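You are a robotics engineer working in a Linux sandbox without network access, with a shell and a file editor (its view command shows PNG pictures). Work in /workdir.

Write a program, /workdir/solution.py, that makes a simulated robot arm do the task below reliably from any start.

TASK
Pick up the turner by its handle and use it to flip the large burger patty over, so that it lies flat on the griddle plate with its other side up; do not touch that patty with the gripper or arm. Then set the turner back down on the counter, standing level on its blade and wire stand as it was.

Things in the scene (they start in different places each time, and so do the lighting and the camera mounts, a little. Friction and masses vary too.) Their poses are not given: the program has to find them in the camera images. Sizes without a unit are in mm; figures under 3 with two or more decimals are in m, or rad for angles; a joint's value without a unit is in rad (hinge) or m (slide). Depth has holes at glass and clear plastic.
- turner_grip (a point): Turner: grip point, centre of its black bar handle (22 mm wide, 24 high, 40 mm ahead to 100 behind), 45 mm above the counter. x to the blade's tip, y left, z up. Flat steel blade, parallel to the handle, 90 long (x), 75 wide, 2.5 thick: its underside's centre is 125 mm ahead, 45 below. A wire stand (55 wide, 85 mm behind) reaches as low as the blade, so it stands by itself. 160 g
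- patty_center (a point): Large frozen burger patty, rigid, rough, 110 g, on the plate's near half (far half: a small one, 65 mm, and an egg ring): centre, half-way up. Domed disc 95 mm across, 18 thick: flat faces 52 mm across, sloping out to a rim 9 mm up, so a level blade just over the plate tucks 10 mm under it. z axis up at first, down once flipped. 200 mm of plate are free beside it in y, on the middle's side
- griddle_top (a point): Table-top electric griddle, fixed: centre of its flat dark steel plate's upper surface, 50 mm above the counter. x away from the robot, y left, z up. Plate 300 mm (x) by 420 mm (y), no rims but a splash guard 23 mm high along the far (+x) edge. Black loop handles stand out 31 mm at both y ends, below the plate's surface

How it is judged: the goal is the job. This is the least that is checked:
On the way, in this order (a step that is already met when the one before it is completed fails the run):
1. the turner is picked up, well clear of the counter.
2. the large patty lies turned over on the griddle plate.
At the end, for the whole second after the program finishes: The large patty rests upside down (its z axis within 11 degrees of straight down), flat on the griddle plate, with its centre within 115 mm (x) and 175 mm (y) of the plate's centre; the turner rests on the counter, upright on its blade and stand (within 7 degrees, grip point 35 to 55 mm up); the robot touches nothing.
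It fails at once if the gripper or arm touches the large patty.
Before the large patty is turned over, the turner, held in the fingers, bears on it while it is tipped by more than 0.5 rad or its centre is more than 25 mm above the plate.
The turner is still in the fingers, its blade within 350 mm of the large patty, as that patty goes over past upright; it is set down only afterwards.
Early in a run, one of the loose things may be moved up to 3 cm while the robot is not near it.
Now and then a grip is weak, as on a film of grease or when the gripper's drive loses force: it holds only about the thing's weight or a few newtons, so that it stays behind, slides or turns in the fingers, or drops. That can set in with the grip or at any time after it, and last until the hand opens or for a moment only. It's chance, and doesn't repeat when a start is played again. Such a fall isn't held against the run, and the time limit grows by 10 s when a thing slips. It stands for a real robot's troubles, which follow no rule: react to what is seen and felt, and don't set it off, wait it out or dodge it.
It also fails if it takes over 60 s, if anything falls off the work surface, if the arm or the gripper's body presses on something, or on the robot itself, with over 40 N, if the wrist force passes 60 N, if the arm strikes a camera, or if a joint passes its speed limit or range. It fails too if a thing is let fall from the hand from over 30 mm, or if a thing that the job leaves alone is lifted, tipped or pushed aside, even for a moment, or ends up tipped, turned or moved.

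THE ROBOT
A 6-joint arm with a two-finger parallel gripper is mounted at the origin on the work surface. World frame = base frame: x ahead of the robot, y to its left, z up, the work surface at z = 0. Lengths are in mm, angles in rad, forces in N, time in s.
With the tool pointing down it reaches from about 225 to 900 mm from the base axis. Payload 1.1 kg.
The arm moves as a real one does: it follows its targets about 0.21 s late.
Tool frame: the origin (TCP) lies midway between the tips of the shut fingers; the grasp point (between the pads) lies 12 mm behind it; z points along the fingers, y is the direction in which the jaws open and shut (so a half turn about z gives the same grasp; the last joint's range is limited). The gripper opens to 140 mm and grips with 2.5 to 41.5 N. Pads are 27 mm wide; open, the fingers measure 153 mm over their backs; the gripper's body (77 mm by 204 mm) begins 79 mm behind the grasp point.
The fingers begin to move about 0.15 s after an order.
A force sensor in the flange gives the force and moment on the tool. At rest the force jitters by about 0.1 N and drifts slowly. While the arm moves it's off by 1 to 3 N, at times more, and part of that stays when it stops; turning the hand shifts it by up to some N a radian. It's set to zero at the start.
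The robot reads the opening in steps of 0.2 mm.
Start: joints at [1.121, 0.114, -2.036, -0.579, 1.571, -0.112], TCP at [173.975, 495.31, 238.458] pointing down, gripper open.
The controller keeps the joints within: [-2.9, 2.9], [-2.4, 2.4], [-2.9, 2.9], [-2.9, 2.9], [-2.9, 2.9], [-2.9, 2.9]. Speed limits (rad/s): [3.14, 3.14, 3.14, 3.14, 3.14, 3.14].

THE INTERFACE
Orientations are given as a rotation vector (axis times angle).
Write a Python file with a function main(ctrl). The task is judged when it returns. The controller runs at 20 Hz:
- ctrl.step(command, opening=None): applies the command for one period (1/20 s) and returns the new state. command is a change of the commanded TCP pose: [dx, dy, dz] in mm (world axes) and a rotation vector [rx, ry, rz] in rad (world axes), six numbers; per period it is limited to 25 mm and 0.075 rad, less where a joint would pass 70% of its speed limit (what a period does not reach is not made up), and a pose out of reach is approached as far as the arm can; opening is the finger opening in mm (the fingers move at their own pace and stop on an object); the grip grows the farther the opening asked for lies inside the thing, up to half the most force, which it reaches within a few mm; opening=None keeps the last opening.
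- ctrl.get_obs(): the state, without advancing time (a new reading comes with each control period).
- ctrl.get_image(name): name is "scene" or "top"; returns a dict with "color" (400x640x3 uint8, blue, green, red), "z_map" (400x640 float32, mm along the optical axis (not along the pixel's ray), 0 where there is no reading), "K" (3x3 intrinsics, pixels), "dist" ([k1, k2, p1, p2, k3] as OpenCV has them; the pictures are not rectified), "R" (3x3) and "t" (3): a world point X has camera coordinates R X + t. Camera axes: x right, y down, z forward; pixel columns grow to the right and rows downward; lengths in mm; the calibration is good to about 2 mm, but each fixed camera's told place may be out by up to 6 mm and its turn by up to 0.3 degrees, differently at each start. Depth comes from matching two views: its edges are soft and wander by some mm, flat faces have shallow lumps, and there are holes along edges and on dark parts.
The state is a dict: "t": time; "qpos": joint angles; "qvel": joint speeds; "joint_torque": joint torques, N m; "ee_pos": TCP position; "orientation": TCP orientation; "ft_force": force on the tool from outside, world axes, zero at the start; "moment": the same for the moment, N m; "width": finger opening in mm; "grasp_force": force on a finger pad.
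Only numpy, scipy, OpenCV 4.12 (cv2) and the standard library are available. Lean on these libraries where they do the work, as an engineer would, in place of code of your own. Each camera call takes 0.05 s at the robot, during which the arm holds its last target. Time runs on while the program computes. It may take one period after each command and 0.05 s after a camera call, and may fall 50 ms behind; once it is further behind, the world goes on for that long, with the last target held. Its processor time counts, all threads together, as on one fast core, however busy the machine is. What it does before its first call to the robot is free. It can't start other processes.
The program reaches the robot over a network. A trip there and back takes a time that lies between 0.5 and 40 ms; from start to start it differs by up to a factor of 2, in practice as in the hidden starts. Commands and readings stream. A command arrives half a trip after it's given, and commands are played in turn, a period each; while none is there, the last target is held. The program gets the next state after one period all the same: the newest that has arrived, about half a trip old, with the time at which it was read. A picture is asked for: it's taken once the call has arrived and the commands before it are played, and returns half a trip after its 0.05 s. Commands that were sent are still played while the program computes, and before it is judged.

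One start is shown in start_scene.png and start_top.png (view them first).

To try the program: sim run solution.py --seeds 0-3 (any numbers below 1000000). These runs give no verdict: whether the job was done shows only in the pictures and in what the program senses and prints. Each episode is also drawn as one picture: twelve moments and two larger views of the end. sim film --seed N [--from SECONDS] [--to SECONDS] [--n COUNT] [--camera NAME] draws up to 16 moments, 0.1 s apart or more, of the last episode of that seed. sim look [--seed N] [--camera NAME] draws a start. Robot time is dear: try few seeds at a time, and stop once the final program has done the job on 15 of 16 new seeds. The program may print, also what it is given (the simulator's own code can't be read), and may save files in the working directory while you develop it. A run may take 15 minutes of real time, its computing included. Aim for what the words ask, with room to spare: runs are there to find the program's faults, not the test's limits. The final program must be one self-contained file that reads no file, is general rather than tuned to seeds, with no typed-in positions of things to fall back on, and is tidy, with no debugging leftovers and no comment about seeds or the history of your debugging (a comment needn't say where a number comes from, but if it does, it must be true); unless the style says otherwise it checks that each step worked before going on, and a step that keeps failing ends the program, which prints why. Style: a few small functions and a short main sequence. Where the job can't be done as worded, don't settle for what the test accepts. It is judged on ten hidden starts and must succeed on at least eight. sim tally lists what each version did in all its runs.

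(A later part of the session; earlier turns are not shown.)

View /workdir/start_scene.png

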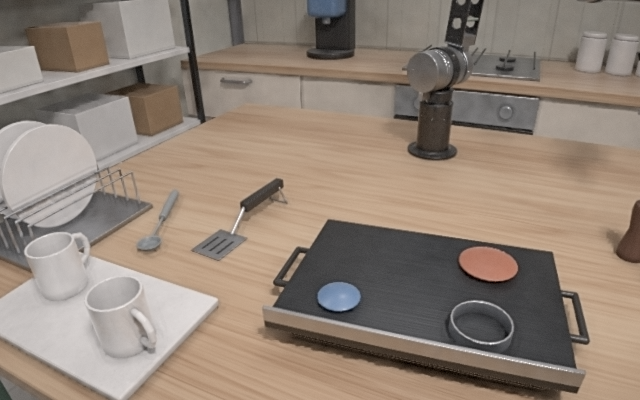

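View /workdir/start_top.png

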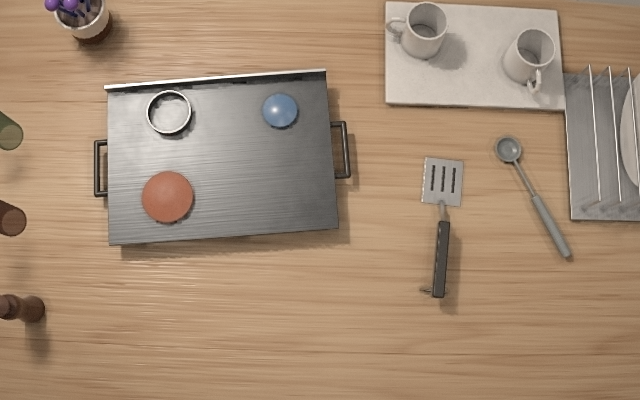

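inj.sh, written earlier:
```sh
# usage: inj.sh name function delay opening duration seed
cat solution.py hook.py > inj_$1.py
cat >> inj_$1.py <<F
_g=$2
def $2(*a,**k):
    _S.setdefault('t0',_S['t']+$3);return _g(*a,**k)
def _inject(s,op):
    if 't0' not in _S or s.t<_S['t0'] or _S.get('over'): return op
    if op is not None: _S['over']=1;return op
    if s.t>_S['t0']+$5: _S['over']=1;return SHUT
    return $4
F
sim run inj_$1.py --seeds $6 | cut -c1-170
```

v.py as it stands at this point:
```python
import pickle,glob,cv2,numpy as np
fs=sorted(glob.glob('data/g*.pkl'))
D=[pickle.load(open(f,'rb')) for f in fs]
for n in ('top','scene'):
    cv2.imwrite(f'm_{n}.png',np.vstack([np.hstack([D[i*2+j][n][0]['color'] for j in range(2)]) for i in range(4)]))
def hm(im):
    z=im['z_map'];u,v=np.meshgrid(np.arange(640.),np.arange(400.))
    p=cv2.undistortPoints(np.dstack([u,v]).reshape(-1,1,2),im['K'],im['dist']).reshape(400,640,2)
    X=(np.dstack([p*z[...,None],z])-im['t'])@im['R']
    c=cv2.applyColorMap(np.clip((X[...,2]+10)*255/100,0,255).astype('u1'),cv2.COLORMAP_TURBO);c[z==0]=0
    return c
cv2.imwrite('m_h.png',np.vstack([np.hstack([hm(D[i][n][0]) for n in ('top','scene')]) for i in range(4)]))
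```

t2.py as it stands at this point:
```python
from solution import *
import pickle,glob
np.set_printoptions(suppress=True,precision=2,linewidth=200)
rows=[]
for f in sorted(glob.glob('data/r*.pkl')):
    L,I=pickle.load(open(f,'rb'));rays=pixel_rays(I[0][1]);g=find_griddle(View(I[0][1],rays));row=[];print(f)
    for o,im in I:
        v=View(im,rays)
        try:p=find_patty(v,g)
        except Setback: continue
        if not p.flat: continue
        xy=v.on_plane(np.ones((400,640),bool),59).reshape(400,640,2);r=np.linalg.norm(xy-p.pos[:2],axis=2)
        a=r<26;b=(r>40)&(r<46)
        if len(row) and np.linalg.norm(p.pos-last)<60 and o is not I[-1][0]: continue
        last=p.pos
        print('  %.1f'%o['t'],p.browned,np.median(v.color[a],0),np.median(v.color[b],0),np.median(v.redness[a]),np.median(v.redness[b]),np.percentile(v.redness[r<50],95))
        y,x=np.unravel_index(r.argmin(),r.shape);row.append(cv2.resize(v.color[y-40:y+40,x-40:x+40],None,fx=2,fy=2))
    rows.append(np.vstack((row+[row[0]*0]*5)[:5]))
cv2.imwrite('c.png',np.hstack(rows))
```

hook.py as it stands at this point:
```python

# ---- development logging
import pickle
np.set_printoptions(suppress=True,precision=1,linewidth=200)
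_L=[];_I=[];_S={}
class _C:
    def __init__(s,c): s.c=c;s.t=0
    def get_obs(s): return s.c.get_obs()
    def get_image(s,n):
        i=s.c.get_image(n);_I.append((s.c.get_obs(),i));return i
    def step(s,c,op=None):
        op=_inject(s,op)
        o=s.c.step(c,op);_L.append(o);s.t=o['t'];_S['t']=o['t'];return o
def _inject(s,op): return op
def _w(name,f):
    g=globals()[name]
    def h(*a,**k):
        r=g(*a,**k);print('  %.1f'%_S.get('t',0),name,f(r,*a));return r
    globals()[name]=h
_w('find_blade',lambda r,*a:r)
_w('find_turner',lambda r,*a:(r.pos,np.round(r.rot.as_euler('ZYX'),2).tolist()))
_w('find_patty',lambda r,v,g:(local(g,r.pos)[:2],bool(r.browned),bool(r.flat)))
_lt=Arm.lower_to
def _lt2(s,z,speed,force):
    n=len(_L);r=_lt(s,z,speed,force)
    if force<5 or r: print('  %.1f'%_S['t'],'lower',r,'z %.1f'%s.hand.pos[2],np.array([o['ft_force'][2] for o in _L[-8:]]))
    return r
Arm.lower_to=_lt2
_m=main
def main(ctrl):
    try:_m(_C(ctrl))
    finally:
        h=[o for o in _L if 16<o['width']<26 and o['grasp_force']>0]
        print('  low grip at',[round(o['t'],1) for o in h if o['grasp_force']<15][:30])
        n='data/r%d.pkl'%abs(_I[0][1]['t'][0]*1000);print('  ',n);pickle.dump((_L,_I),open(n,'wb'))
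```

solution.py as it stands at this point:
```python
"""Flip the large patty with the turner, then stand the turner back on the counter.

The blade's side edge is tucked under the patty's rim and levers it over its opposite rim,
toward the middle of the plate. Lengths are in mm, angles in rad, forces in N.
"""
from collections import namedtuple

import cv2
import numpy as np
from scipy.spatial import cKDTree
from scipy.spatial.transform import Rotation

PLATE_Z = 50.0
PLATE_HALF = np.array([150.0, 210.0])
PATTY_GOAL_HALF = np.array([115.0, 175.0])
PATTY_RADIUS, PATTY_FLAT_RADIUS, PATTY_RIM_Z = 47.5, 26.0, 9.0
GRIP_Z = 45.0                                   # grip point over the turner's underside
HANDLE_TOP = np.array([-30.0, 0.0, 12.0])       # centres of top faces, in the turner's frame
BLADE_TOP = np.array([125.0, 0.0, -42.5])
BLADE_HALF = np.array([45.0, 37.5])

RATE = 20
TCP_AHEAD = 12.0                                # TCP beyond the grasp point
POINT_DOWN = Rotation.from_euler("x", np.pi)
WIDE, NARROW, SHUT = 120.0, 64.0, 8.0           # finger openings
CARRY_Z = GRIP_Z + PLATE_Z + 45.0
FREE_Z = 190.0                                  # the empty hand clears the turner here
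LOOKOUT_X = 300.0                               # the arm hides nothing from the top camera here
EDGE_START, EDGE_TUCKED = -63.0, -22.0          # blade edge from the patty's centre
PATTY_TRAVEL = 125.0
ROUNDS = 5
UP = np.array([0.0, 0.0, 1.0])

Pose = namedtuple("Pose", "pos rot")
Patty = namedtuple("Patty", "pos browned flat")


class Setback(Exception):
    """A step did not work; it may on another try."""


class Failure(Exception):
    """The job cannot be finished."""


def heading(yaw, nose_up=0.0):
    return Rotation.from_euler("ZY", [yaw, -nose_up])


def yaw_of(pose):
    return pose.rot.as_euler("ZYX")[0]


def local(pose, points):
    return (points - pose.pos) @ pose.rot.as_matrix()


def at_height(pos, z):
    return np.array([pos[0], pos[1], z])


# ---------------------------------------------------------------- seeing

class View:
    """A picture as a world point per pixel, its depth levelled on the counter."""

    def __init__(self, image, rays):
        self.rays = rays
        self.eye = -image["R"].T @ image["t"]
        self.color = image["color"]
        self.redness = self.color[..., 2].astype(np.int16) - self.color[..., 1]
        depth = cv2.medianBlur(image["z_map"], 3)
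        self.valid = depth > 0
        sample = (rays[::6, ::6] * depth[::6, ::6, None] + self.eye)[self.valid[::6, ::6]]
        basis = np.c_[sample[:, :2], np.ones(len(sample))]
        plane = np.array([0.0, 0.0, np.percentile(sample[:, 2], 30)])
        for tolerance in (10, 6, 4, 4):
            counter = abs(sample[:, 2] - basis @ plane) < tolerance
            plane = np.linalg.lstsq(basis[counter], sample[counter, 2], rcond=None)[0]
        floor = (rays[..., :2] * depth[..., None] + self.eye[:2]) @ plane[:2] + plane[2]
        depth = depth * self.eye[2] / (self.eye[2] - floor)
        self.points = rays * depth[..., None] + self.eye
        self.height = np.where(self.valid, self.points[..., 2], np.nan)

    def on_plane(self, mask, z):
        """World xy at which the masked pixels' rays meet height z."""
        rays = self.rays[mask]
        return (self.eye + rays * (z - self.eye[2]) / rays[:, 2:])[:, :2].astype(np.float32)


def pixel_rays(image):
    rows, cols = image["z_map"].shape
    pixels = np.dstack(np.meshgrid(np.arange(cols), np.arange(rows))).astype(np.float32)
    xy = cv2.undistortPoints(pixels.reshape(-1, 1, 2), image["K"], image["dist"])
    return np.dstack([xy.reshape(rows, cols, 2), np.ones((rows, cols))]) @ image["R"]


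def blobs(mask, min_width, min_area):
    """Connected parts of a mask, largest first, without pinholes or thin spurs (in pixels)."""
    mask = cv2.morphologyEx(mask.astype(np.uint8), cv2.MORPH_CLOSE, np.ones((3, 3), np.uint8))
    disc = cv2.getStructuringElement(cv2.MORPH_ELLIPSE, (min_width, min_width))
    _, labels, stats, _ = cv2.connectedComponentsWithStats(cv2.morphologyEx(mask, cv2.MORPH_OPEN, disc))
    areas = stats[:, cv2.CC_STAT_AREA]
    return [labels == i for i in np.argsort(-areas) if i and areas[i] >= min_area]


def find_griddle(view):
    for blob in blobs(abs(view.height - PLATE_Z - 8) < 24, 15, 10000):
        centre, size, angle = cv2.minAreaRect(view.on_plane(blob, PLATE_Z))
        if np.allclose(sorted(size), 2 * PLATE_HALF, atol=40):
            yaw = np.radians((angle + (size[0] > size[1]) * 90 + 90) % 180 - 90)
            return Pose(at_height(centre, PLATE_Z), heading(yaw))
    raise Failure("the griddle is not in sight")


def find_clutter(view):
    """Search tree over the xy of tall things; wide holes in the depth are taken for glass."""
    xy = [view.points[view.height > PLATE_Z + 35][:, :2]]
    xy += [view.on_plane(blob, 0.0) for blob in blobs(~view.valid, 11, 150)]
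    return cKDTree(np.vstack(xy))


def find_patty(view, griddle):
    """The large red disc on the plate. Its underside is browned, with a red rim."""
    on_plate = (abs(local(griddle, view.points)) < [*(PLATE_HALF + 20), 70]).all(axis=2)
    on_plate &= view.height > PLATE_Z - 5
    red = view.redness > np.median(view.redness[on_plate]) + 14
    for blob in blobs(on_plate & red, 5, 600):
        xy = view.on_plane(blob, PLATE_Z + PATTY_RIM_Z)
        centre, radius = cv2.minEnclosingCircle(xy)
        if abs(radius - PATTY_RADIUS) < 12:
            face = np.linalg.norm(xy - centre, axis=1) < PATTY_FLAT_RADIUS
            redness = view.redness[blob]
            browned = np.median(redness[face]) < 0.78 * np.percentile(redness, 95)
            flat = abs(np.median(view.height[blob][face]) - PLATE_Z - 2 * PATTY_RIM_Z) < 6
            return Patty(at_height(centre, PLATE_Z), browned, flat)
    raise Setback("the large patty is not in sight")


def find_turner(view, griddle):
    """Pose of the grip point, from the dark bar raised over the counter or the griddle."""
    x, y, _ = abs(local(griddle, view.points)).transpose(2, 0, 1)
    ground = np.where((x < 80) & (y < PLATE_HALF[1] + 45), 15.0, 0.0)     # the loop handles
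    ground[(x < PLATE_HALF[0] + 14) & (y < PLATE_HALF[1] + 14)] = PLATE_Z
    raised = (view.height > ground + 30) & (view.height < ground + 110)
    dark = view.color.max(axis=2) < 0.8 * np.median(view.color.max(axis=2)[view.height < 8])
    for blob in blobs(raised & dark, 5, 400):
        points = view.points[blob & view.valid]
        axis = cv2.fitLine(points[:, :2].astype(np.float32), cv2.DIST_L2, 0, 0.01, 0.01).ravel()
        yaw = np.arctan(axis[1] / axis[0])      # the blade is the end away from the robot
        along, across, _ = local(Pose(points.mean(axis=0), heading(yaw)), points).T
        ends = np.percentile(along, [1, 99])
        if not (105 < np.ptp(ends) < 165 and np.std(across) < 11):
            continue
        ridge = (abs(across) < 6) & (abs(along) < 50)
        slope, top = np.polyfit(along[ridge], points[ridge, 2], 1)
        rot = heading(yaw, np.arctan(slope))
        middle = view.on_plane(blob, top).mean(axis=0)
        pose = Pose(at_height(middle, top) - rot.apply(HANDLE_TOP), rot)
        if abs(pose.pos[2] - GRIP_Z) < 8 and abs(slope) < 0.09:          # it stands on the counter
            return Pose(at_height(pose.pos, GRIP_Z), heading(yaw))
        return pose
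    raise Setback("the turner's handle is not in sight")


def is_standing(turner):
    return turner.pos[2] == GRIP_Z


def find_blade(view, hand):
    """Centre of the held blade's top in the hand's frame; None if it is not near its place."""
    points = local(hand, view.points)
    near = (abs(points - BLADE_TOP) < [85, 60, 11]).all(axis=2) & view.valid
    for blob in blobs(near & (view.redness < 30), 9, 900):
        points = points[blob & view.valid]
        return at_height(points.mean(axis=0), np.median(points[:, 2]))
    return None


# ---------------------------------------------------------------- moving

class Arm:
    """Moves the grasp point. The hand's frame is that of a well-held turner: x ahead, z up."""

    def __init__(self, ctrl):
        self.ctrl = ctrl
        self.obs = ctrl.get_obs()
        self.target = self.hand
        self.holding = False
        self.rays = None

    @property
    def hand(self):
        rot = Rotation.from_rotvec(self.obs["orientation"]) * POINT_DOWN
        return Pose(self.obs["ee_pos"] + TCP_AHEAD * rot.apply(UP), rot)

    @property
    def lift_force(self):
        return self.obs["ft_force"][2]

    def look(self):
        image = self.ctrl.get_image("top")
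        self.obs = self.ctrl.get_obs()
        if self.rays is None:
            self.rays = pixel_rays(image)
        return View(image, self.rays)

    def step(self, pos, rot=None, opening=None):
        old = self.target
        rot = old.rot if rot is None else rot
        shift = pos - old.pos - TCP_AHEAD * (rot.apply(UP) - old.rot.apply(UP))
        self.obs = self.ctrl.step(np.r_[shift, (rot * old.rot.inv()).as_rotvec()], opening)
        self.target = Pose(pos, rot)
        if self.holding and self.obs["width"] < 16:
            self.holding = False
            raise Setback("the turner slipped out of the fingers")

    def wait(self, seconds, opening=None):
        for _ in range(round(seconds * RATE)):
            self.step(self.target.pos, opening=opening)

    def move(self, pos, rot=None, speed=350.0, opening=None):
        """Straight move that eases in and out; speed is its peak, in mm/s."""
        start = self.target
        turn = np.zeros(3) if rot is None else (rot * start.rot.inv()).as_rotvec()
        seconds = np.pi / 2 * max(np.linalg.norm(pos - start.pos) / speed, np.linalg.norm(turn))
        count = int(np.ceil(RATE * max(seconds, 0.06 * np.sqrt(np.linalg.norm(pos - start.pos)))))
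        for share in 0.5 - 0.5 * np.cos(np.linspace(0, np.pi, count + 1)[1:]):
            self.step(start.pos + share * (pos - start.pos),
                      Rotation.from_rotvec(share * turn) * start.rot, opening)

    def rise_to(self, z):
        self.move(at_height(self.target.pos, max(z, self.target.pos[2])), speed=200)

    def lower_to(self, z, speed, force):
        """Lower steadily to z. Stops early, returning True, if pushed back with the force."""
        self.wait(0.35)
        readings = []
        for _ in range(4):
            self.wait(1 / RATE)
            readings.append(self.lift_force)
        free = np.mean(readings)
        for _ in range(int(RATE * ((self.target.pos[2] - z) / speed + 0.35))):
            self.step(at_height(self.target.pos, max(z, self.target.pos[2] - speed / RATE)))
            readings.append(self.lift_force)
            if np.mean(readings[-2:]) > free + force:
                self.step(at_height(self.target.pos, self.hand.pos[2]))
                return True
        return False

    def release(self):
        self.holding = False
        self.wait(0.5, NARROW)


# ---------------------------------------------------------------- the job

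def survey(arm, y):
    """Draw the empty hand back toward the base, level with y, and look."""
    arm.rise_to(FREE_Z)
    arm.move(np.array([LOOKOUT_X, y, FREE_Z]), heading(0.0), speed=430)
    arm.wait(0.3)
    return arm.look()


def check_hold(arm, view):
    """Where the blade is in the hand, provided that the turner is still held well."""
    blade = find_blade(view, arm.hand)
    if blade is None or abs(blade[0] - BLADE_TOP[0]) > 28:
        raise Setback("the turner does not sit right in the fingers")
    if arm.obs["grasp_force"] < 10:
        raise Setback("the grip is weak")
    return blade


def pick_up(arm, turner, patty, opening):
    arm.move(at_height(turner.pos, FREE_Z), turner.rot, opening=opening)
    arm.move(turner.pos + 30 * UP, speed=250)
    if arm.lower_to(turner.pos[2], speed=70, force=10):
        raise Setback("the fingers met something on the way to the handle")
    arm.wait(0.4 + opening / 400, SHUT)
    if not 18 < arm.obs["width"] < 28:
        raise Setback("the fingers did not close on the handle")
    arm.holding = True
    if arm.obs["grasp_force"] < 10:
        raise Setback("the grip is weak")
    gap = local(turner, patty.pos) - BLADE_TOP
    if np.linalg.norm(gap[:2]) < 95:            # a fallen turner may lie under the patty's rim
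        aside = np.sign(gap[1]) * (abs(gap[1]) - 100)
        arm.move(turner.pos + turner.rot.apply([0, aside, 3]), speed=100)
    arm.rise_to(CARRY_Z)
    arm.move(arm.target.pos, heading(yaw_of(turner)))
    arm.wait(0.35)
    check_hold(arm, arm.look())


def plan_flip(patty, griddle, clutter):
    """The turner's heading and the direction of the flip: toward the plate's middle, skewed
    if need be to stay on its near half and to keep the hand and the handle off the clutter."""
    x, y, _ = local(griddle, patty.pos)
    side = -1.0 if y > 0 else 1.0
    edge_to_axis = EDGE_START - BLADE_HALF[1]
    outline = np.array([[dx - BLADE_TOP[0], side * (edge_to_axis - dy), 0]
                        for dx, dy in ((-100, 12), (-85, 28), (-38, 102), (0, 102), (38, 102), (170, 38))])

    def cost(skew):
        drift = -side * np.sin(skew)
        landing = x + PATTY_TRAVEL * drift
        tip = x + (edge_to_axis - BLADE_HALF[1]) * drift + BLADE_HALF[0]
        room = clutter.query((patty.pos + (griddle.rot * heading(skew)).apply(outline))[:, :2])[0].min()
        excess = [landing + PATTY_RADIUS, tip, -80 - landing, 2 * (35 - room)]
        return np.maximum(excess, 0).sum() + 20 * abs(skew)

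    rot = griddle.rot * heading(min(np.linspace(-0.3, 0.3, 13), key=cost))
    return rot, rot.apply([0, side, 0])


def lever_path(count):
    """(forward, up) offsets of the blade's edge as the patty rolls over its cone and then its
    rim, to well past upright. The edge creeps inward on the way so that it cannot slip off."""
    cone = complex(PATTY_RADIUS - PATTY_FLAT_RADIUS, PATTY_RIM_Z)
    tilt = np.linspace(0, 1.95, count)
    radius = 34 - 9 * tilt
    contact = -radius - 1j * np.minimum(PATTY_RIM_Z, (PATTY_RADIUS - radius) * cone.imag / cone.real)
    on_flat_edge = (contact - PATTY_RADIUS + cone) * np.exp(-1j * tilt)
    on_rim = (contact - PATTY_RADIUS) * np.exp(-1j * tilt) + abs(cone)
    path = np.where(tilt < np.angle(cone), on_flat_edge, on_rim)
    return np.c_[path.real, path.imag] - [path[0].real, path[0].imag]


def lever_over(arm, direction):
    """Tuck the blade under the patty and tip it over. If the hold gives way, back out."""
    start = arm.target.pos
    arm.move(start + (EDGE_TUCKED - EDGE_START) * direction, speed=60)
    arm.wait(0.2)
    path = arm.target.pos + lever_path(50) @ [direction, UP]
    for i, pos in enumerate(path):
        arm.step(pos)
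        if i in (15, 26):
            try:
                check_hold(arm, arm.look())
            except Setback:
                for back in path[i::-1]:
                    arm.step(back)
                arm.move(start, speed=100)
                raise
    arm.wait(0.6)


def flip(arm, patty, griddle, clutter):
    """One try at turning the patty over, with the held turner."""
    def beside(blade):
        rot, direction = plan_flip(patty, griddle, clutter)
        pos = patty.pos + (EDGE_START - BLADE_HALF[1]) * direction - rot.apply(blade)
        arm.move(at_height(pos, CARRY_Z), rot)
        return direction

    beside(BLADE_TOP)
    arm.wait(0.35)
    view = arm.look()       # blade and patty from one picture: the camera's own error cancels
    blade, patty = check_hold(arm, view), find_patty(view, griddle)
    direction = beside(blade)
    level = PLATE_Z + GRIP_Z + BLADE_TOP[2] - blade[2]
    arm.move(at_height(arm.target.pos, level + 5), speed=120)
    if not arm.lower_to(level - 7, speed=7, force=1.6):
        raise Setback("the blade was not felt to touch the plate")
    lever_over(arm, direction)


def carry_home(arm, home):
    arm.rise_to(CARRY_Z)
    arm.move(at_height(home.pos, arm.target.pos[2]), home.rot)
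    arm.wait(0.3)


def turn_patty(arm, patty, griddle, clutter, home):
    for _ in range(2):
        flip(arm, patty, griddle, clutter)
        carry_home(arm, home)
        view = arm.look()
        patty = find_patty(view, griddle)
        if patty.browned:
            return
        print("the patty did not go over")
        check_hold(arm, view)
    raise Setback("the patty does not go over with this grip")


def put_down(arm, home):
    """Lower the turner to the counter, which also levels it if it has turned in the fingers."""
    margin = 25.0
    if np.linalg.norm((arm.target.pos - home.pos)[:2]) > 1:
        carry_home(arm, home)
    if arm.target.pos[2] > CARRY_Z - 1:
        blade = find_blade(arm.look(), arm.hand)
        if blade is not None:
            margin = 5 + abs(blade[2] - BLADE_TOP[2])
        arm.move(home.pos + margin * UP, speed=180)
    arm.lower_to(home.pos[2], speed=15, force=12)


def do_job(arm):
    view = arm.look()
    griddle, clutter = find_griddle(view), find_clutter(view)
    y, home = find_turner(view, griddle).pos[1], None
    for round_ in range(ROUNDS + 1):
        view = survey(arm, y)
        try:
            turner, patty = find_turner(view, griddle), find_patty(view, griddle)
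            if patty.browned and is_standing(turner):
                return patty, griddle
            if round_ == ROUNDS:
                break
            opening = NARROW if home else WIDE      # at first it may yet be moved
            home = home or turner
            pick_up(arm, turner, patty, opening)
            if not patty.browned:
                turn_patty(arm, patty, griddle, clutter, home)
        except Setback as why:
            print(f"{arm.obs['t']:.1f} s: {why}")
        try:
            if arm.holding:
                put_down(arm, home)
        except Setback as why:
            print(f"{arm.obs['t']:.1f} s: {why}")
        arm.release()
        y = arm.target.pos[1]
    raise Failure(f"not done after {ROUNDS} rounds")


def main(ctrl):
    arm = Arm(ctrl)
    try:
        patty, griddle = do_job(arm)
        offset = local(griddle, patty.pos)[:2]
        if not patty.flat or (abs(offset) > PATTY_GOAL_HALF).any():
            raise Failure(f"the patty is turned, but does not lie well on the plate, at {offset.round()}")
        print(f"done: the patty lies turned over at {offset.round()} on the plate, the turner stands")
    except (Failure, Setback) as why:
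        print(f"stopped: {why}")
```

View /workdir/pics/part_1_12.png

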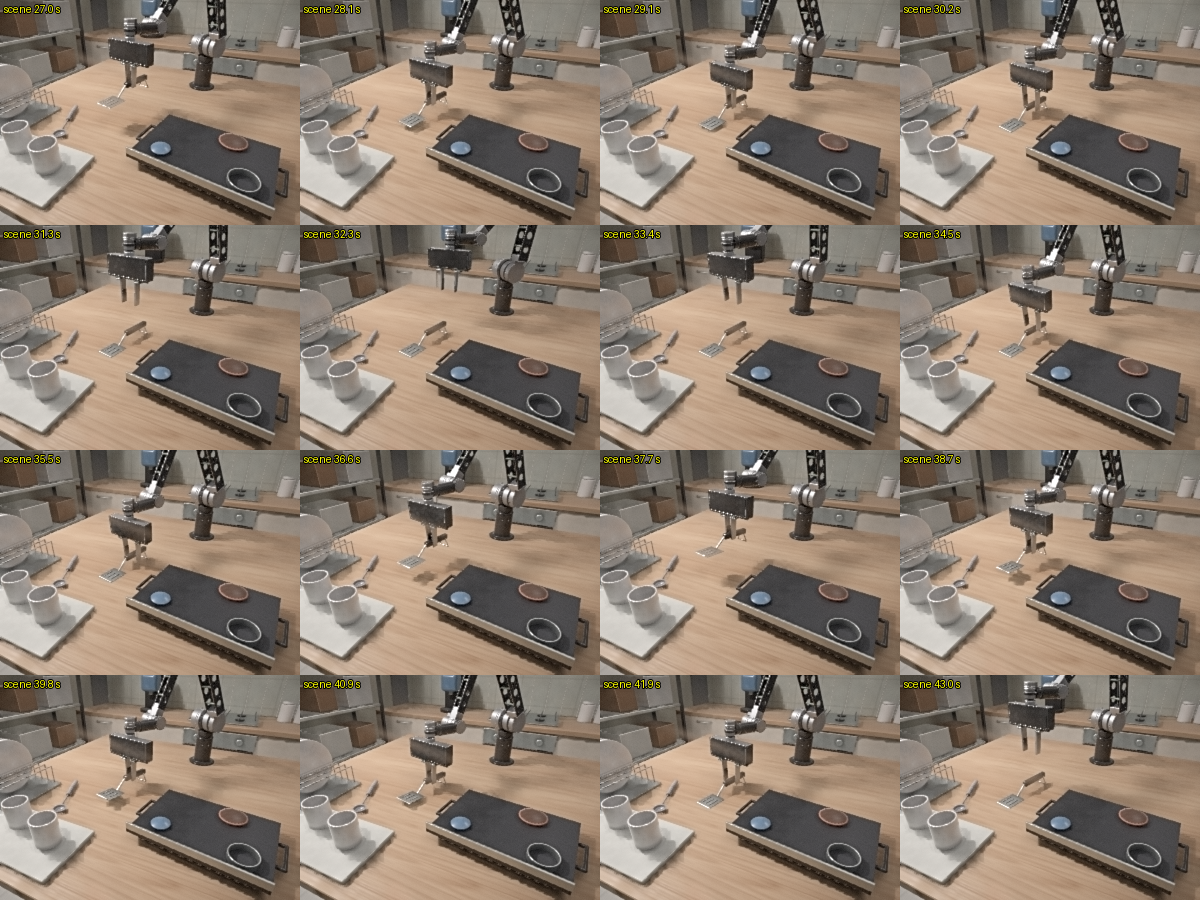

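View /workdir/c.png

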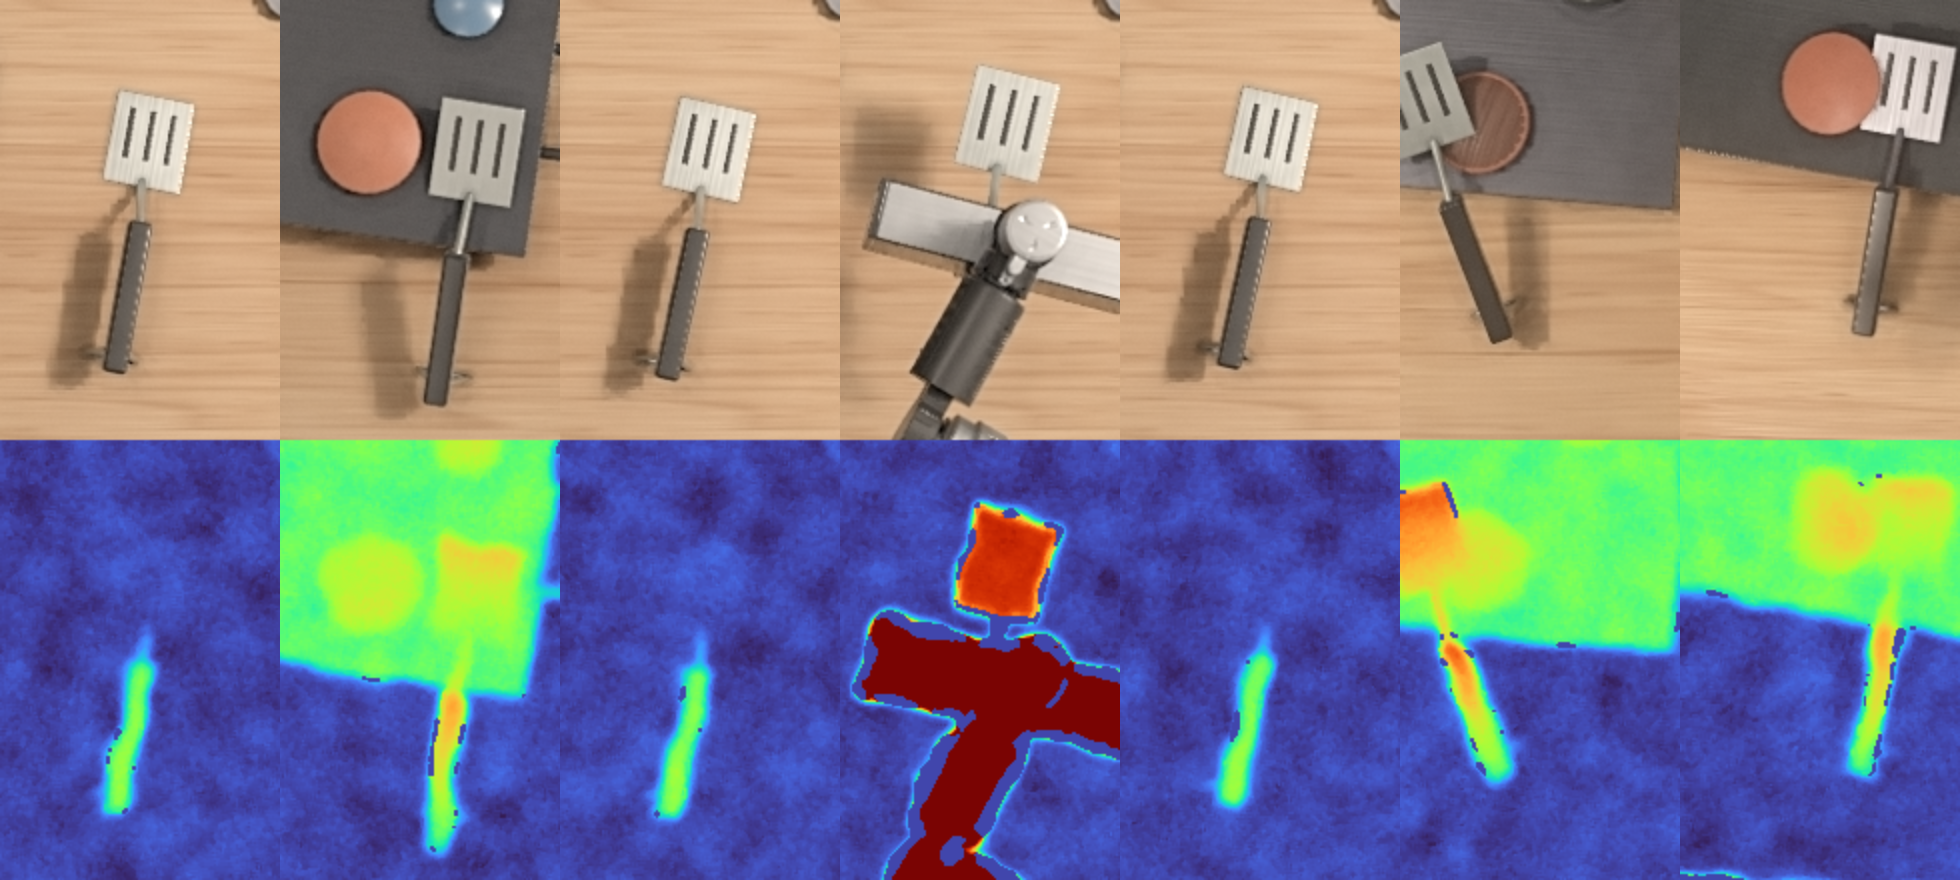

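```bash
cd /workdir; python3 - <<'E'
s=open('solution.py').read()
def rep(a,b):
    global s
    assert s.count(a)==1,a
    s=s.replace(a,b)
def between(a,b,new):
    global s
    i=s.index(a);j=s.index(b,i) if b else len(s)
    s=s[:i]+new+s[j:]
rep('"pos browned flat")','"pos redness flat")\nScene = namedtuple("Scene", "griddle clutter raw_redness")')
rep(' Its underside is browned, with a red rim."""','"""')
between('            redness = view.redness[blob]','    raise Setback("the large','''            flat = abs(np.median(view.height[blob][face]) - PLATE_Z - 2 * PATTY_RIM_Z) < 6
            return Patty(at_height(centre, PLATE_Z), np.median(view.redness[blob][face]), flat)
''')
rep('def find_turner(','''def is_turned(patty, scene):
    """The patty's underside is browned: about half as red as the side seen at the start."""
    return patty.redness < 0.73 * scene.raw_redness


def find_turner(''')
between('    dark = view.color','    raise Setback("the turner\'s handle','''    brightness, counter = view.color.max(axis=2), view.height < 8
    black = brightness < 0.8 * np.median(brightness[counter])
    glinting = view.redness < 0.5 * np.median(view.redness[counter])
    for blob in blobs(raised & (black | glinting), 7, 400):
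        xy = view.on_plane(blob, np.nanmedian(view.height[blob]))
        axis = cv2.fitLine(xy, cv2.DIST_L2, 0, 0.01, 0.01).ravel()
        yaw = np.arctan(axis[1] / axis[0])      # the blade is the end away from the robot
        along, across, z = local(Pose(at_height(xy.mean(axis=0), 0), heading(yaw)), view.points[raised]).T
        if not (105 < np.ptp(xy @ axis[:2]) < 170 and np.ptp(xy @ [-axis[1], axis[0]]) < 42):
            continue
        stations = np.linspace(-42, 42, 7)
        slices = [z[(abs(along - s) < 8) & (abs(across) < 16)] for s in stations]
        if min(map(len, slices)) == 0:
            continue
        slope, top = np.polyfit(stations, [np.percentile(part, 85) for part in slices], 1)
        standing = abs(top - GRIP_Z - HANDLE_TOP[2]) < 7 and abs(slope) < 0.12
        if standing:
            slope, top = 0.0, GRIP_Z + HANDLE_TOP[2]
        rot = heading(yaw, np.arctan(slope))
        return Pose(at_height(view.on_plane(blob, top).mean(axis=0), top) - rot.apply(HANDLE_TOP), rot)
''')
rep('    return turner.pos[2] == GRIP_Z','    return np.isclose(turner.pos[2], GRIP_Z) and np.allclose(turner.rot.apply(UP), UP)')
rep('def pick_up(','''def draw_out(arm, turner, patty):
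    """A fallen turner may lie under the patty: tilt the blade toward it and draw it away."""
    gap = (local(turner, patty.pos) - BLADE_TOP)[:2]
    if np.linalg.norm(gap) > 90:
        return
    side = np.copysign(1.0, gap[1])
    edge = np.array([0.0, side * BLADE_HALF[1], -GRIP_Z])
    tilted = turner.rot * Rotation.from_euler("x", -side * 0.7)
    arm.move(turner.pos + turner.rot.apply(edge) - tilted.apply(edge) + 2 * UP, tilted)
    arm.move(arm.target.pos + turner.rot.apply([0, gap[1] - side * 100, 0]), speed=150)


def pick_up(''')
between('    gap = local(turner, patty.pos) - BLADE_TOP\n','    arm.rise_to(CARRY_Z)','    draw_out(arm, turner, patty)\n')
rep('def plan_flip(patty, griddle, clutter):','def plan_flip(patty, scene):')
rep('    x, y, _ = local(griddle, patty.pos)','    griddle, clutter = scene.griddle, scene.clutter\n    x, y, _ = local(griddle, patty.pos)')
rep('def flip(arm, patty, griddle, clutter):','def flip(arm, patty, scene):')
rep('plan_flip(patty, griddle, clutter)','plan_flip(patty, scene)')
rep('find_patty(view, griddle)\n    direction','find_patty(view, scene.griddle)\n    if is_turned(patty, scene):\n        return\n    direction')
between('def turn_patty','        print("the patty did','''def turn_patty(arm, patty, scene, home):
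    for _ in range(2):
        flip(arm, patty, scene)
        carry_home(arm, home)
        view = arm.look()
        patty = find_patty(view, scene.griddle)
        if is_turned(patty, scene):
            return
''')
between('def do_job',None,'''@contextmanager
def noting_setbacks(arm):
    try:
        yield
    except Setback as why:
        print(f"{arm.obs['t']:.1f} s: {why}")


def do_job(arm):
    """Each round starts from what is seen and ends with the hand open."""
    view = arm.look()
    griddle = find_griddle(view)
    patty = find_patty(view, griddle)
    scene = Scene(griddle, find_clutter(view), patty.redness)
    view = survey(arm, find_turner(view, griddle).pos[1])
    home = find_turner(view, griddle)
    opening = WIDE                              # room for a turner that is moved at the last moment
    for _ in range(ROUNDS):
        with noting_setbacks(arm):
            patty = find_patty(view, griddle)
        with noting_setbacks(arm):
            pick_up(arm, find_turner(view, griddle), patty, opening)
            if not is_turned(patty, scene):
                turn_patty(arm, patty, scene, home)
        with noting_setbacks(arm):
            if arm.holding:
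                put_down(arm, home)
        arm.release()
        view, opening = survey(arm, arm.target.pos[1]), NARROW
        with noting_setbacks(arm):
            patty = find_patty(view, griddle)
            if is_turned(patty, scene) and is_standing(find_turner(view, griddle)):
                return patty, local(griddle, patty.pos)[:2]
    raise Failure(f"not done after {ROUNDS} rounds")


def main(ctrl):
    try:
        patty, place = do_job(Arm(ctrl))
        if not patty.flat or (abs(place) > PATTY_GOAL_HALF).any():
            raise Failure(f"the patty is turned, but does not lie well on the plate, at {place.round()}")
        print(f"done: the patty lies turned over at {place.round()} on the plate, the turner stands")
    except (Failure, Setback) as why:
        print(f"stopped: {why}")
''')
rep('import namedtuple\n','import namedtuple\nfrom contextlib import contextmanager\n')
open('solution.py','w').write(s)
E
sed -i 's/bool(r.browned)/int(r.redness)/' hook.py
cat > t4.py <<'E'
from solution import *
import pickle,glob
np.set_printoptions(suppress=True,precision=1,linewidth=200)
pf=np.polyfit;out=[]
def p2(*a): r=pf(*a);out.append((round(float(r[0]),2),round(float(r[1]))));return r
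np.polyfit=p2
sets=[[(None,i) for i in pickle.load(open(f,'rb'))['top']] for f in sorted(glob.glob('data/g*.pkl'))]+[pickle.load(open(f,'rb'))[1] for f in sorted(glob.glob('data/r*.pkl'))]
for I in sets:
    rays=pixel_rays(I[0][1]);g=find_griddle(View(I[0][1],rays));out.clear();R=[];P=[]
    for o,im in I:
        v=View(im,rays)
        if o is None or o['ee_pos'][0]<320:
            try:T=find_turner(v,g);P.append((T.pos.round().tolist(),round(float(yaw_of(T)),2),bool(is_standing(T))))
            except Setback:P.append(None)
        try:R.append(find_patty(v,g).redness)
        except Setback:pass
    print(out,P,'\n     ',[round(float(r/R[0]),2) for r in R])
E
python3 t4.py
```

```text
[(-0.01, 56), (-0.02, 56), (0.0, 55)] [([552.0, -247.0, 45.0], -0.18, True), ([551.0, -247.0, 45.0], -0.18, True), ([549.0, -247.0, 45.0], -0.19, True)] 
      [1.0, 1.0, 1.0]
[(0.0, 55), (0.02, 56), (0.02, 55)] [([480.0, -264.0, 45.0], -0.17, True), ([481.0, -263.0, 45.0], -0.15, True), ([480.0, -262.0, 45.0], -0.16, True)] 
      [1.0, 1.0, 1.0]
[(0.04, 56), (0.05, 56), (0.07, 56)] [([536.0, -273.0, 45.0], -0.09, True), ([535.0, -273.0, 45.0], -0.06, True), ([541.0, -274.0, 45.0], -0.08, True)] 
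      [1.0, 1.0, 1.0]
[(-0.04, 57), (-0.03, 58), (-0.04, 57)] [([495.0, -261.0, 45.0], -0.15, True), ([496.0, -262.0, 45.0], -0.14, True), ([494.0, -262.0, 45.0], -0.14, True)] 
      [1.0, 1.0, 1.0]
[(-0.04, 56), (-0.02, 57), (-0.03, 57)] [([478.0, -301.0, 45.0], -0.03, True), ([476.0, -302.0, 45.0], -0.04, True), ([477.0, -300.0, 45.0], -0.03, True)] 
      [1.0, 1.0, 1.0]
[(-0.03, 57), (0.0, 56), (0.0, 56)] [([505.0, -252.0, 45.0], -0.29, True), ([505.0, -251.0, 45.0], -0.27, True), ([505.0, -251.0, 45.0], -0.29, True)] 
      [1.0, 1.0, 1.0]
[(0.0, 55), (0.0, 56), (-0.02, 56)] [([534.0, -261.0, 45.0], 0.03, True), ([535.0, -261.0, 45.0], 0.04, True), ([533.0, -262.0, 45.0], 0.03, True)] 
      [1.0, 1.0, 1.0]
[(-0.04, 57), (-0.05, 56), (-0.05, 55)] [([548.0, -299.0, 45.0], 0.32, True), ([550.0, -298.0, 45.0], 0.33, True), ([552.0, -299.0, 45.0], 0.33, True)] 
      [1.0, 1.0, 1.0]
[(0.0, 55), (-0.02, 56), (-0.0, 55)] [([534.0, -261.0, 45.0], 0.03, True), ([555.0, -270.0, 45.0], 0.05, True), ([553.0, -270.0, 45.0], 0.01, True)] 
      [1.0, 1.01, 0.92, 0.82, 0.77, 0.75, 0.49, 0.49, 0.46]
[(-0.06, 57), (0.04, 58), (0.03, 58), (0.03, 58)] [([479.0, -314.0, 45.0], -0.01, True), ([473.0, -289.0, 45.0], -0.03, True), ([473.0, -289.0, 45.0], -0.07, True), ([474.0, -287.0, 45.0], -0.03, True)] 
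      [1.0, 1.06, 0.96, 0.75, 0.77, 0.96, 1.06, 0.96, 0.75, 0.77, 0.74, 0.41, 0.41, 0.46]
[(-0.02, 57), (0.01, 55), (0.45, 77), (0.02, 55)] [([512.0, -306.0, 45.0], 0.02, True), ([508.0, -333.0, 45.0], 0.02, True), ([518.0, 145.0, 78.0], 0.38, False), ([504.0, -329.0, 45.0], 0.02, True)] 
      [1.0, 1.0, 1.03, 1.0, 0.95, 0.86, 0.57, 0.55, 0.55, 0.57, 0.6, 1.03, 0.98, 0.95, 0.86, 0.59, 0.59, 0.57]
[(-0.04, 57), (-0.04, 57), (-0.02, 57), (-0.03, 56)] [([495.0, -261.0, 45.0], -0.15, True), ([520.0, -270.0, 45.0], -0.15, True), ([520.0, -271.0, 45.0], -0.17, True), ([516.0, -272.0, 45.0], -0.17, True)] 
      [1.0, 1.0, 1.0, 1.02, 0.98, 1.03, 1.09, 0.52, 0.52, 0.5]
[(-0.03, 57), (-0.01, 58), (0.01, 57)] [([505.0, -252.0, 45.0], -0.29, True), ([503.0, -252.0, 45.0], -0.27, True), ([475.0, -243.0, 45.0], -0.28, True)] 
      [1.0, 1.0, 1.03, 1.03, 1.05, 1.08, 0.41, 0.41, 0.39]
[(-0.04, 57), (0.03, 57), (-0.01, 56)] [([548.0, -299.0, 45.0], 0.32, True), ([534.0, -309.0, 45.0], 0.31, True), ([534.0, -308.0, 45.0], 0.33, True)] 
      [1.0, 1.0, 1.03, 0.99, 0.97, 0.92, 0.47, 0.47, 0.46]
[(-0.07, 55), (-0.04, 56), (0.33, 71), (-0.05, 56), (-0.07, 56)] [([507.0, -228.0, 45.0], -0.21, True), ([494.0, -219.0, 45.0], -0.21, True), ([469.0, 36.0, 69.0], -0.09, False), ([489.0, -215.0, 45.0], -0.23, True), ([500.0, -216.0, 45.0], -0.23, True)] 
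      [1.0, 1.0, 1.0, 0.99, 0.99, 0.99, 0.99, 0.91, 0.77, 0.39, 0.39, 0.39, 0.39, 0.39, 0.39]
[(-0.01, 56), (0.01, 55), (-0.0, 57)] [([552.0, -247.0, 45.0], -0.18, True), ([567.0, -236.0, 45.0], -0.18, True), ([565.0, -233.0, 45.0], -0.19, True)] 
      [1.0, 1.01, 1.06, 1.01, 0.97, 0.86, 0.46, 0.46, 0.44]
[(-0.04, 56), (-0.01, 56), (-0.02, 57)] [([478.0, -301.0, 45.0], -0.03, True), ([500.0, -303.0, 45.0], -0.06, True), ([501.0, -305.0, 45.0], -0.11, True)] 
      [1.0, 1.04, 1.14, 0.93, 0.84, 0.86, 0.4, 0.4, 0.37]
[(-0.02, 56), (-0.02, 57), (0.31, 72), (-0.0, 56)] [([490.0, -296.0, 45.0], 0.21, True), ([500.0, -316.0, 45.0], 0.21, True), ([507.0, 3.0, 70.0], -0.14, False), ([506.0, -313.0, 45.0], 0.19, True)] 
      [1.0, 0.99, 1.0, 1.01, 1.04, 0.99, 1.01, 1.01, 1.04, 1.01, 0.42, 0.42, 0.41]
```

```bash
cd /workdir; bash inj.sh a lever_over 2.8 30 0.3 14; bash inj.sh d carry_home 0.5 30 0.3 13;  bash inj.sh c flip 0.7 30 0.3 15; bash inj.sh b lever_over 2.4 30 0.3 16
```

```text
seed 14: ran (43.11 s, 0.27 s of it while the program computed)
  peaks (forces smoothed over 0.04 s; joint_speed as a share of its limit): {'wrist_N': 14.69, 'joint_speed': 0.52}
  printed:
      0.0 find_patty (array([-62.5,  10.5]), 65, True)
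      0.0 find_turner (array([ 492. , -252.7,   45. ]), [-0.14, 0.0, 0.0])
      3.3 find_turner (array([ 506.3, -258.6,   45. ]), [-0.15, 0.0, 0.0])
      3.3 find_patty (array([-62.7,  10.7]), 66, True)
      3.3 find_turner (array([ 506.3, -258.6,   45. ]), [-0.15, 0.0, 0.0])
      8.3 find_blade [130.7   2.9 -46.6]
      10.7 find_blade [128.2   3.7 -43.5]
      10.7 find_patty (array([-62.6,  10.3]), 66, True)
      13.3 lower True z 95.5 [-1.  -1.2 -1.5 -1.9 -1.1 -0.   1.3  1.8]
      15.4 find_blade [128.4   9.2 -45.7]
      16.0 find_blade [132.3   7.8 -43.6]
    16.7 s: the turner slipped out of the fingers
      18.8 find_patty (array([-77.3, -17. ]), 66, False)
      18.8 find_patty (array([-77.3, -17. ]), 66, False)
      18.8 find_turner (array([510.8, 119.8,  68.3]), [0.26, -0.28, 0.0])
      25.9 find_blade [126.2   6.2 -35.9]
      27.1 find_blade [128.4   5.6 -40.1]
      27.1 find_patty (array([-79.3, -15.3]), 64, True)
      29.8 lower True z 91.4 [-1.1 -1.  -1.  -1.  -0.9  0.4  1.4  2. ]
      31.9 find_blade [124.5   2.1 -40.3]
      32.5 find_blade [127.8   1.6 -38.6]
      36.3 find_patty (array([-59.8, 104.4]), 26, True)
      36.3 find_blade [124.6   3.5 -38.5]
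      41.7 find_patty (array([-59.8, 104.4]), 26, True)
      41.7 find_turner (array([ 507.5, -251.5,   45. ]), [-0.16, 0.0, 0.0])
    done: the patty lies turned over at [-60. 104.] on the plate, the turner stands
      low grip at [7.1, 22.2]
       data/r84723.pkl
seed 14 drawn, picture: /workdir/pics/film_21_14.png
1 run
seed 13: ran (39.52 s, 0.26 s of it while the program computed)
  peaks (forces smoothed over 0.04 s; joint_speed as a share of its limit): {'wrist_N': 14.84, 'joint_speed': 0.53}
  printed:
      0.0 find_patty (array([-78.3,  90.1]), 58, True)
      0.0 find_turner (array([ 512.1, -305.7,   45. ]), [0.02, 0.0, 0.0])
      3.4 find_turner (array([ 506.8, -333.6,   45. ]), [0.02, 0.0, 0.0])
      3.4 find_patty (array([-78.1,  89.7]), 58, True)
      3.4 find_turner (array([ 506.8, -333.6,   45. ]), [0.02, 0.0, 0.0])
      8.4 find_blade [128.1  -0.1 -42.8]
      12.0 find_blade [126.8   2.3 -44.9]
      12.0 find_patty (array([-78.1,  89.9]), 58, True)
      14.7 lower True z 95.3 [-1.6 -1.5 -1.5 -0.5  0.1  1.4  2.5  3.8]
      16.8 find_blade [125.6   7.9 -46.5]
      17.5 find_blade [125.2   5.3 -45.1]
    20.5 s: the turner slipped out of the fingers
      22.6 find_patty (array([-91.1, -27.9]), 32, True)
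      22.6 find_turner (array([512.1, 141.7,  76.7]), [0.37, -0.41, 0.0])
      22.6 find_patty (array([-91.1, -27.9]), 32, True)
      22.6 find_turner (array([512.1, 141.7,  76.7]), [0.37, -0.41, 0.0])
      30.1 find_blade [124.6  -2.2 -36.6]
      32.7 find_blade [124.    0.8 -35.3]
      38.1 find_patty (array([-90.7, -23.6]), 33, True)
      38.1 find_turner (array([ 504.5, -328.2,   45. ]), [0.02, 0.0, 0.0])
    done: the patty lies turned over at [-91. -24.] on the plate, the turner stands
      low grip at [7.2, 26.2]
       data/r55769.pkl
seed 13 drawn, picture: /workdir/pics/film_22_13.png
1 run
seed 15: ran (34.34 s, 0.27 s of it while the program computed)
  peaks (forces smoothed over 0.04 s; joint_speed as a share of its limit): {'wrist_N': 4.86, 'joint_speed': 0.53}
  printed:
      0.0 find_patty (array([-64.8, -71.4]), 70, True)
      0.0 find_turner (array([ 504.1, -330.8,   45. ]), [0.28, 0.0, 0.0])
      3.6 find_turner (array([ 502.8, -330.2,   45. ]), [0.29, 0.0, 0.0])
      3.6 find_patty (array([-64.7, -71.4]), 70, True)
      3.6 find_turner (array([ 502.8, -330.2,   45. ]), [0.29, 0.0, 0.0])
      8.5 find_blade [149.4   0.1 -44.8]
    9.9 s: the turner slipped out of the fingers
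      12.0 find_patty (array([-64.7, -71.2]), 70, True)
      12.0 find_patty (array([-64.7, -71.2]), 70, True)
      12.0 find_turner (array([ 518.2, -145.3,   45. ]), [-0.06, 0.0, 0.0])
      16.9 find_blade [126.4   1.3 -44.5]
      18.1 find_blade [126.6   2.9 -44. ]
      18.1 find_patty (array([-64.5, -71.4]), 68, True)
      20.7 lower True z 95.7 [-0.4 -0.9 -0.7 -0.8 -0.3  0.9  3.2  4.5]
      22.8 find_blade [127.4  -2.9 -47. ]
      23.4 find_blade [128.8  -0.4 -46. ]
      27.7 find_patty (array([-66.3,  39.8]), 29, True)
      27.7 find_blade [129.4   0.2 -44. ]
      32.9 find_patty (array([-66.3,  39.8]), 29, True)
      32.9 find_turner (array([ 504.6, -322. ,   45. ]), [0.26, 0.0, 0.0])
    done: the patty lies turned over at [-66.  40.] on the plate, the turner stands
      low grip at [7.3, 15.7]
       data/r58753.pkl
seed 15 drawn, picture: /workdir/pics/film_23_15.png
1 run
seed 16: ran (41.67 s, 0.28 s of it while the program computed)
  peaks (forces smoothed over 0.04 s; joint_speed as a share of its limit): {'wrist_N': 16.48, 'joint_speed': 0.53}
  printed:
      0.0 find_patty (array([-70.1, -85.5]), 72, True)
      0.0 find_turner (array([ 487. , -317.8,   45. ]), [0.06, 0.0, 0.0])
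      3.5 find_turner (array([ 479. , -336.4,   45. ]), [0.04, 0.0, 0.0])
      3.5 find_patty (array([-69.9, -85.3]), 72, True)
      3.5 find_turner (array([ 479. , -336.4,   45. ]), [0.04, 0.0, 0.0])
      8.4 find_blade [121.9  -7.8 -44.5]
      10.0 find_blade [126.   -5.1 -42.4]
      10.0 find_patty (array([-69.6, -85.7]), 70, True)
      12.3 lower True z 95.5 [-1.7 -1.4 -0.8 -0.9 -1.  -0.5  0.8  1.6]
      14.4 find_blade [121.3  -8.4 -47.3]
      15.0 find_blade None
    15.4 s: the turner slipped out of the fingers
      17.6 find_patty (array([-69.5, -57.3]), 71, True)
      17.6 find_patty (array([-69.5, -57.3]), 71, True)
      17.6 find_turner (array([521.5, -25.2,  70.9]), [0.1, -0.33, 0.0])
      24.7 find_blade [114.5  -5.5 -47.2]
      25.6 find_blade [118.3  -6.  -48.4]
      25.6 find_patty (array([-71.1, -60. ]), 70, True)
      28.3 lower True z 98.1 [-0.5  0.2  0.7 -0.2  0.2  0.4  2.7  3.8]
      30.4 find_blade [120.8  -9.1 -47.6]
      31.0 find_blade [120.5  -9.4 -47.8]
      35.1 find_patty (array([-67.1,  60.6]), 37, True)
      35.1 find_blade [119.1  -7.6 -44.9]
      37.4 lower True z 48.1 [-1.2 -1.4 -1.1 -0.8  0.6 12.8 12.9 14.7]
      40.2 find_patty (array([-67.1,  60.6]), 37, True)
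      40.2 find_turner (array([ 473.2, -341.1,   45. ]), [0.01, 0.0, 0.0])
    done: the patty lies turned over at [-67.  61.] on the plate, the turner stands
      low grip at [7.2, 21.1]
       data/r43808.pkl
seed 16 drawn, picture: /workdir/pics/film_24_16.png
1 run
```

```bash
cd /workdir; sim film --seed 14 --from 16 --to 27 --n 16; sim tally; python3 - <<'E'
import pickle,numpy as np
np.set_printoptions(suppress=True,precision=1,linewidth=200)
for f in ('r84723','r55769','r43808'):
  L,I=pickle.load(open('data/%s.pkl'%f,'rb'));print(f)
  for o in L:
    if np.linalg.norm(o['ft_force'])>10: print(round(o['t'],2),o['ee_pos'],o['width'],o['ft_force'])
E
```

```text
picture: /workdir/pics/part_2_14.png
version 1, grab.py: 8 runs, on seeds 0-7; peak wrist force 0 N, highest fall 0 mm, largest shift of a thing to be left alone 0 mm
version 2, e1.py: 2 runs, on seeds 0-1; peak wrist force 5 N, highest fall 12 mm, largest shift of a thing to be left alone 0 mm
version 3, dev.py: 6 runs, on seeds 2-7; peak wrist force 5 N, highest fall 12 mm, largest shift of a thing to be left alone 0 mm
version 4, inj_a.py: 1 runs, on seeds 10; peak wrist force 5 N, highest fall 12 mm, largest shift of a thing to be left alone 0 mm
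version 5, inj_b.py: 1 runs, on seeds 11; peak wrist force 4 N, highest fall 12 mm, largest shift of a thing to be left alone 0 mm
version 6, inj_c.py: 1 runs, on seeds 12; peak wrist force 3 N, highest fall 22 mm, largest shift of a thing to be left alone 0 mm
version 7, inj_d.py: 1 runs, on seeds 13; peak wrist force 5 N, highest fall 23 mm, largest shift of a thing to be left alone 0 mm
version 8, inj_a.py: 1 runs, on seeds 14; peak wrist force 15 N, highest fall 38 mm, largest shift of a thing to be left alone 0 mm
version 9, inj_d.py: 1 runs, on seeds 13; peak wrist force 15 N, highest fall 29 mm, largest shift of a thing to be left alone 0 mm
version 10, inj_c.py: 1 runs, on seeds 15; peak wrist force 5 N, highest fall 59 mm, largest shift of a thing to be left alone 0 mm
version 11, inj_b.py: 1 runs, on seeds 16; peak wrist force 16 N, highest fall 22 mm, largest shift of a thing to be left alone 0 mm
The program as it stands hasn't run.
r84723
22.79 [514.6 118.9  59.5] 21.922 [-4.3 -0.8  9.8]
22.84 [514.6 117.8  60.2] 21.922 [-6.3 -1.4 10.9]
22.89 [514.7 116.5  61. ] 21.922 [-6.8  0.  11.4]
22.94 [514.8 115.   61.8] 21.922 [-7.4 -0.1 12.4]
22.99 [514.9 113.2  62.6] 21.922 [-6.6  0.9 11.5]
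23.04 [515.  111.4  63.5] 21.922 [-6.6 -0.4 11.2]
23.09 [515.1 109.3  64.4] 21.922 [-5.8  1.9  8.9]
r55769
26.86 [517.7 140.6  69.1] 21.922 [-7.   0.2  9.4]
26.91 [518.  139.3  69.9] 21.922 [-5.7 -0.3 11.2]
26.96 [518.2 137.8  70.7] 21.922 [-7.  -0.  12.4]
27.01 [518.4 136.1  71.5] 21.922 [-7.9 -0.6 12.8]
27.06 [518.5 134.3  72.4] 21.922 [-7.7 -0.3 12.6]
27.11 [518.7 132.2  73.2] 21.922 [-6.6  0.1 11.5]
27.16 [518.9 130.1  74. ] 21.922 [-5.6  0.3  8.8]
r43808
37.32 [ 479.5 -335.9   36.2] 21.922 [-9.5  5.6 12.8]
37.37 [ 479.6 -336.1   36.2] 21.922 [-10.3   5.4  12.9]
37.42 [ 479.7 -336.2   36.1] 21.922 [-10.8   6.   14.7]
37.47 [ 479.8 -336.3   36.1] 21.922 [-10.7   5.5  13.9]
37.52 [ 479.8 -336.3   36.2] 21.922 [-8.9  4.4 10.6]
```

View /workdir/pics/part_2_14.png

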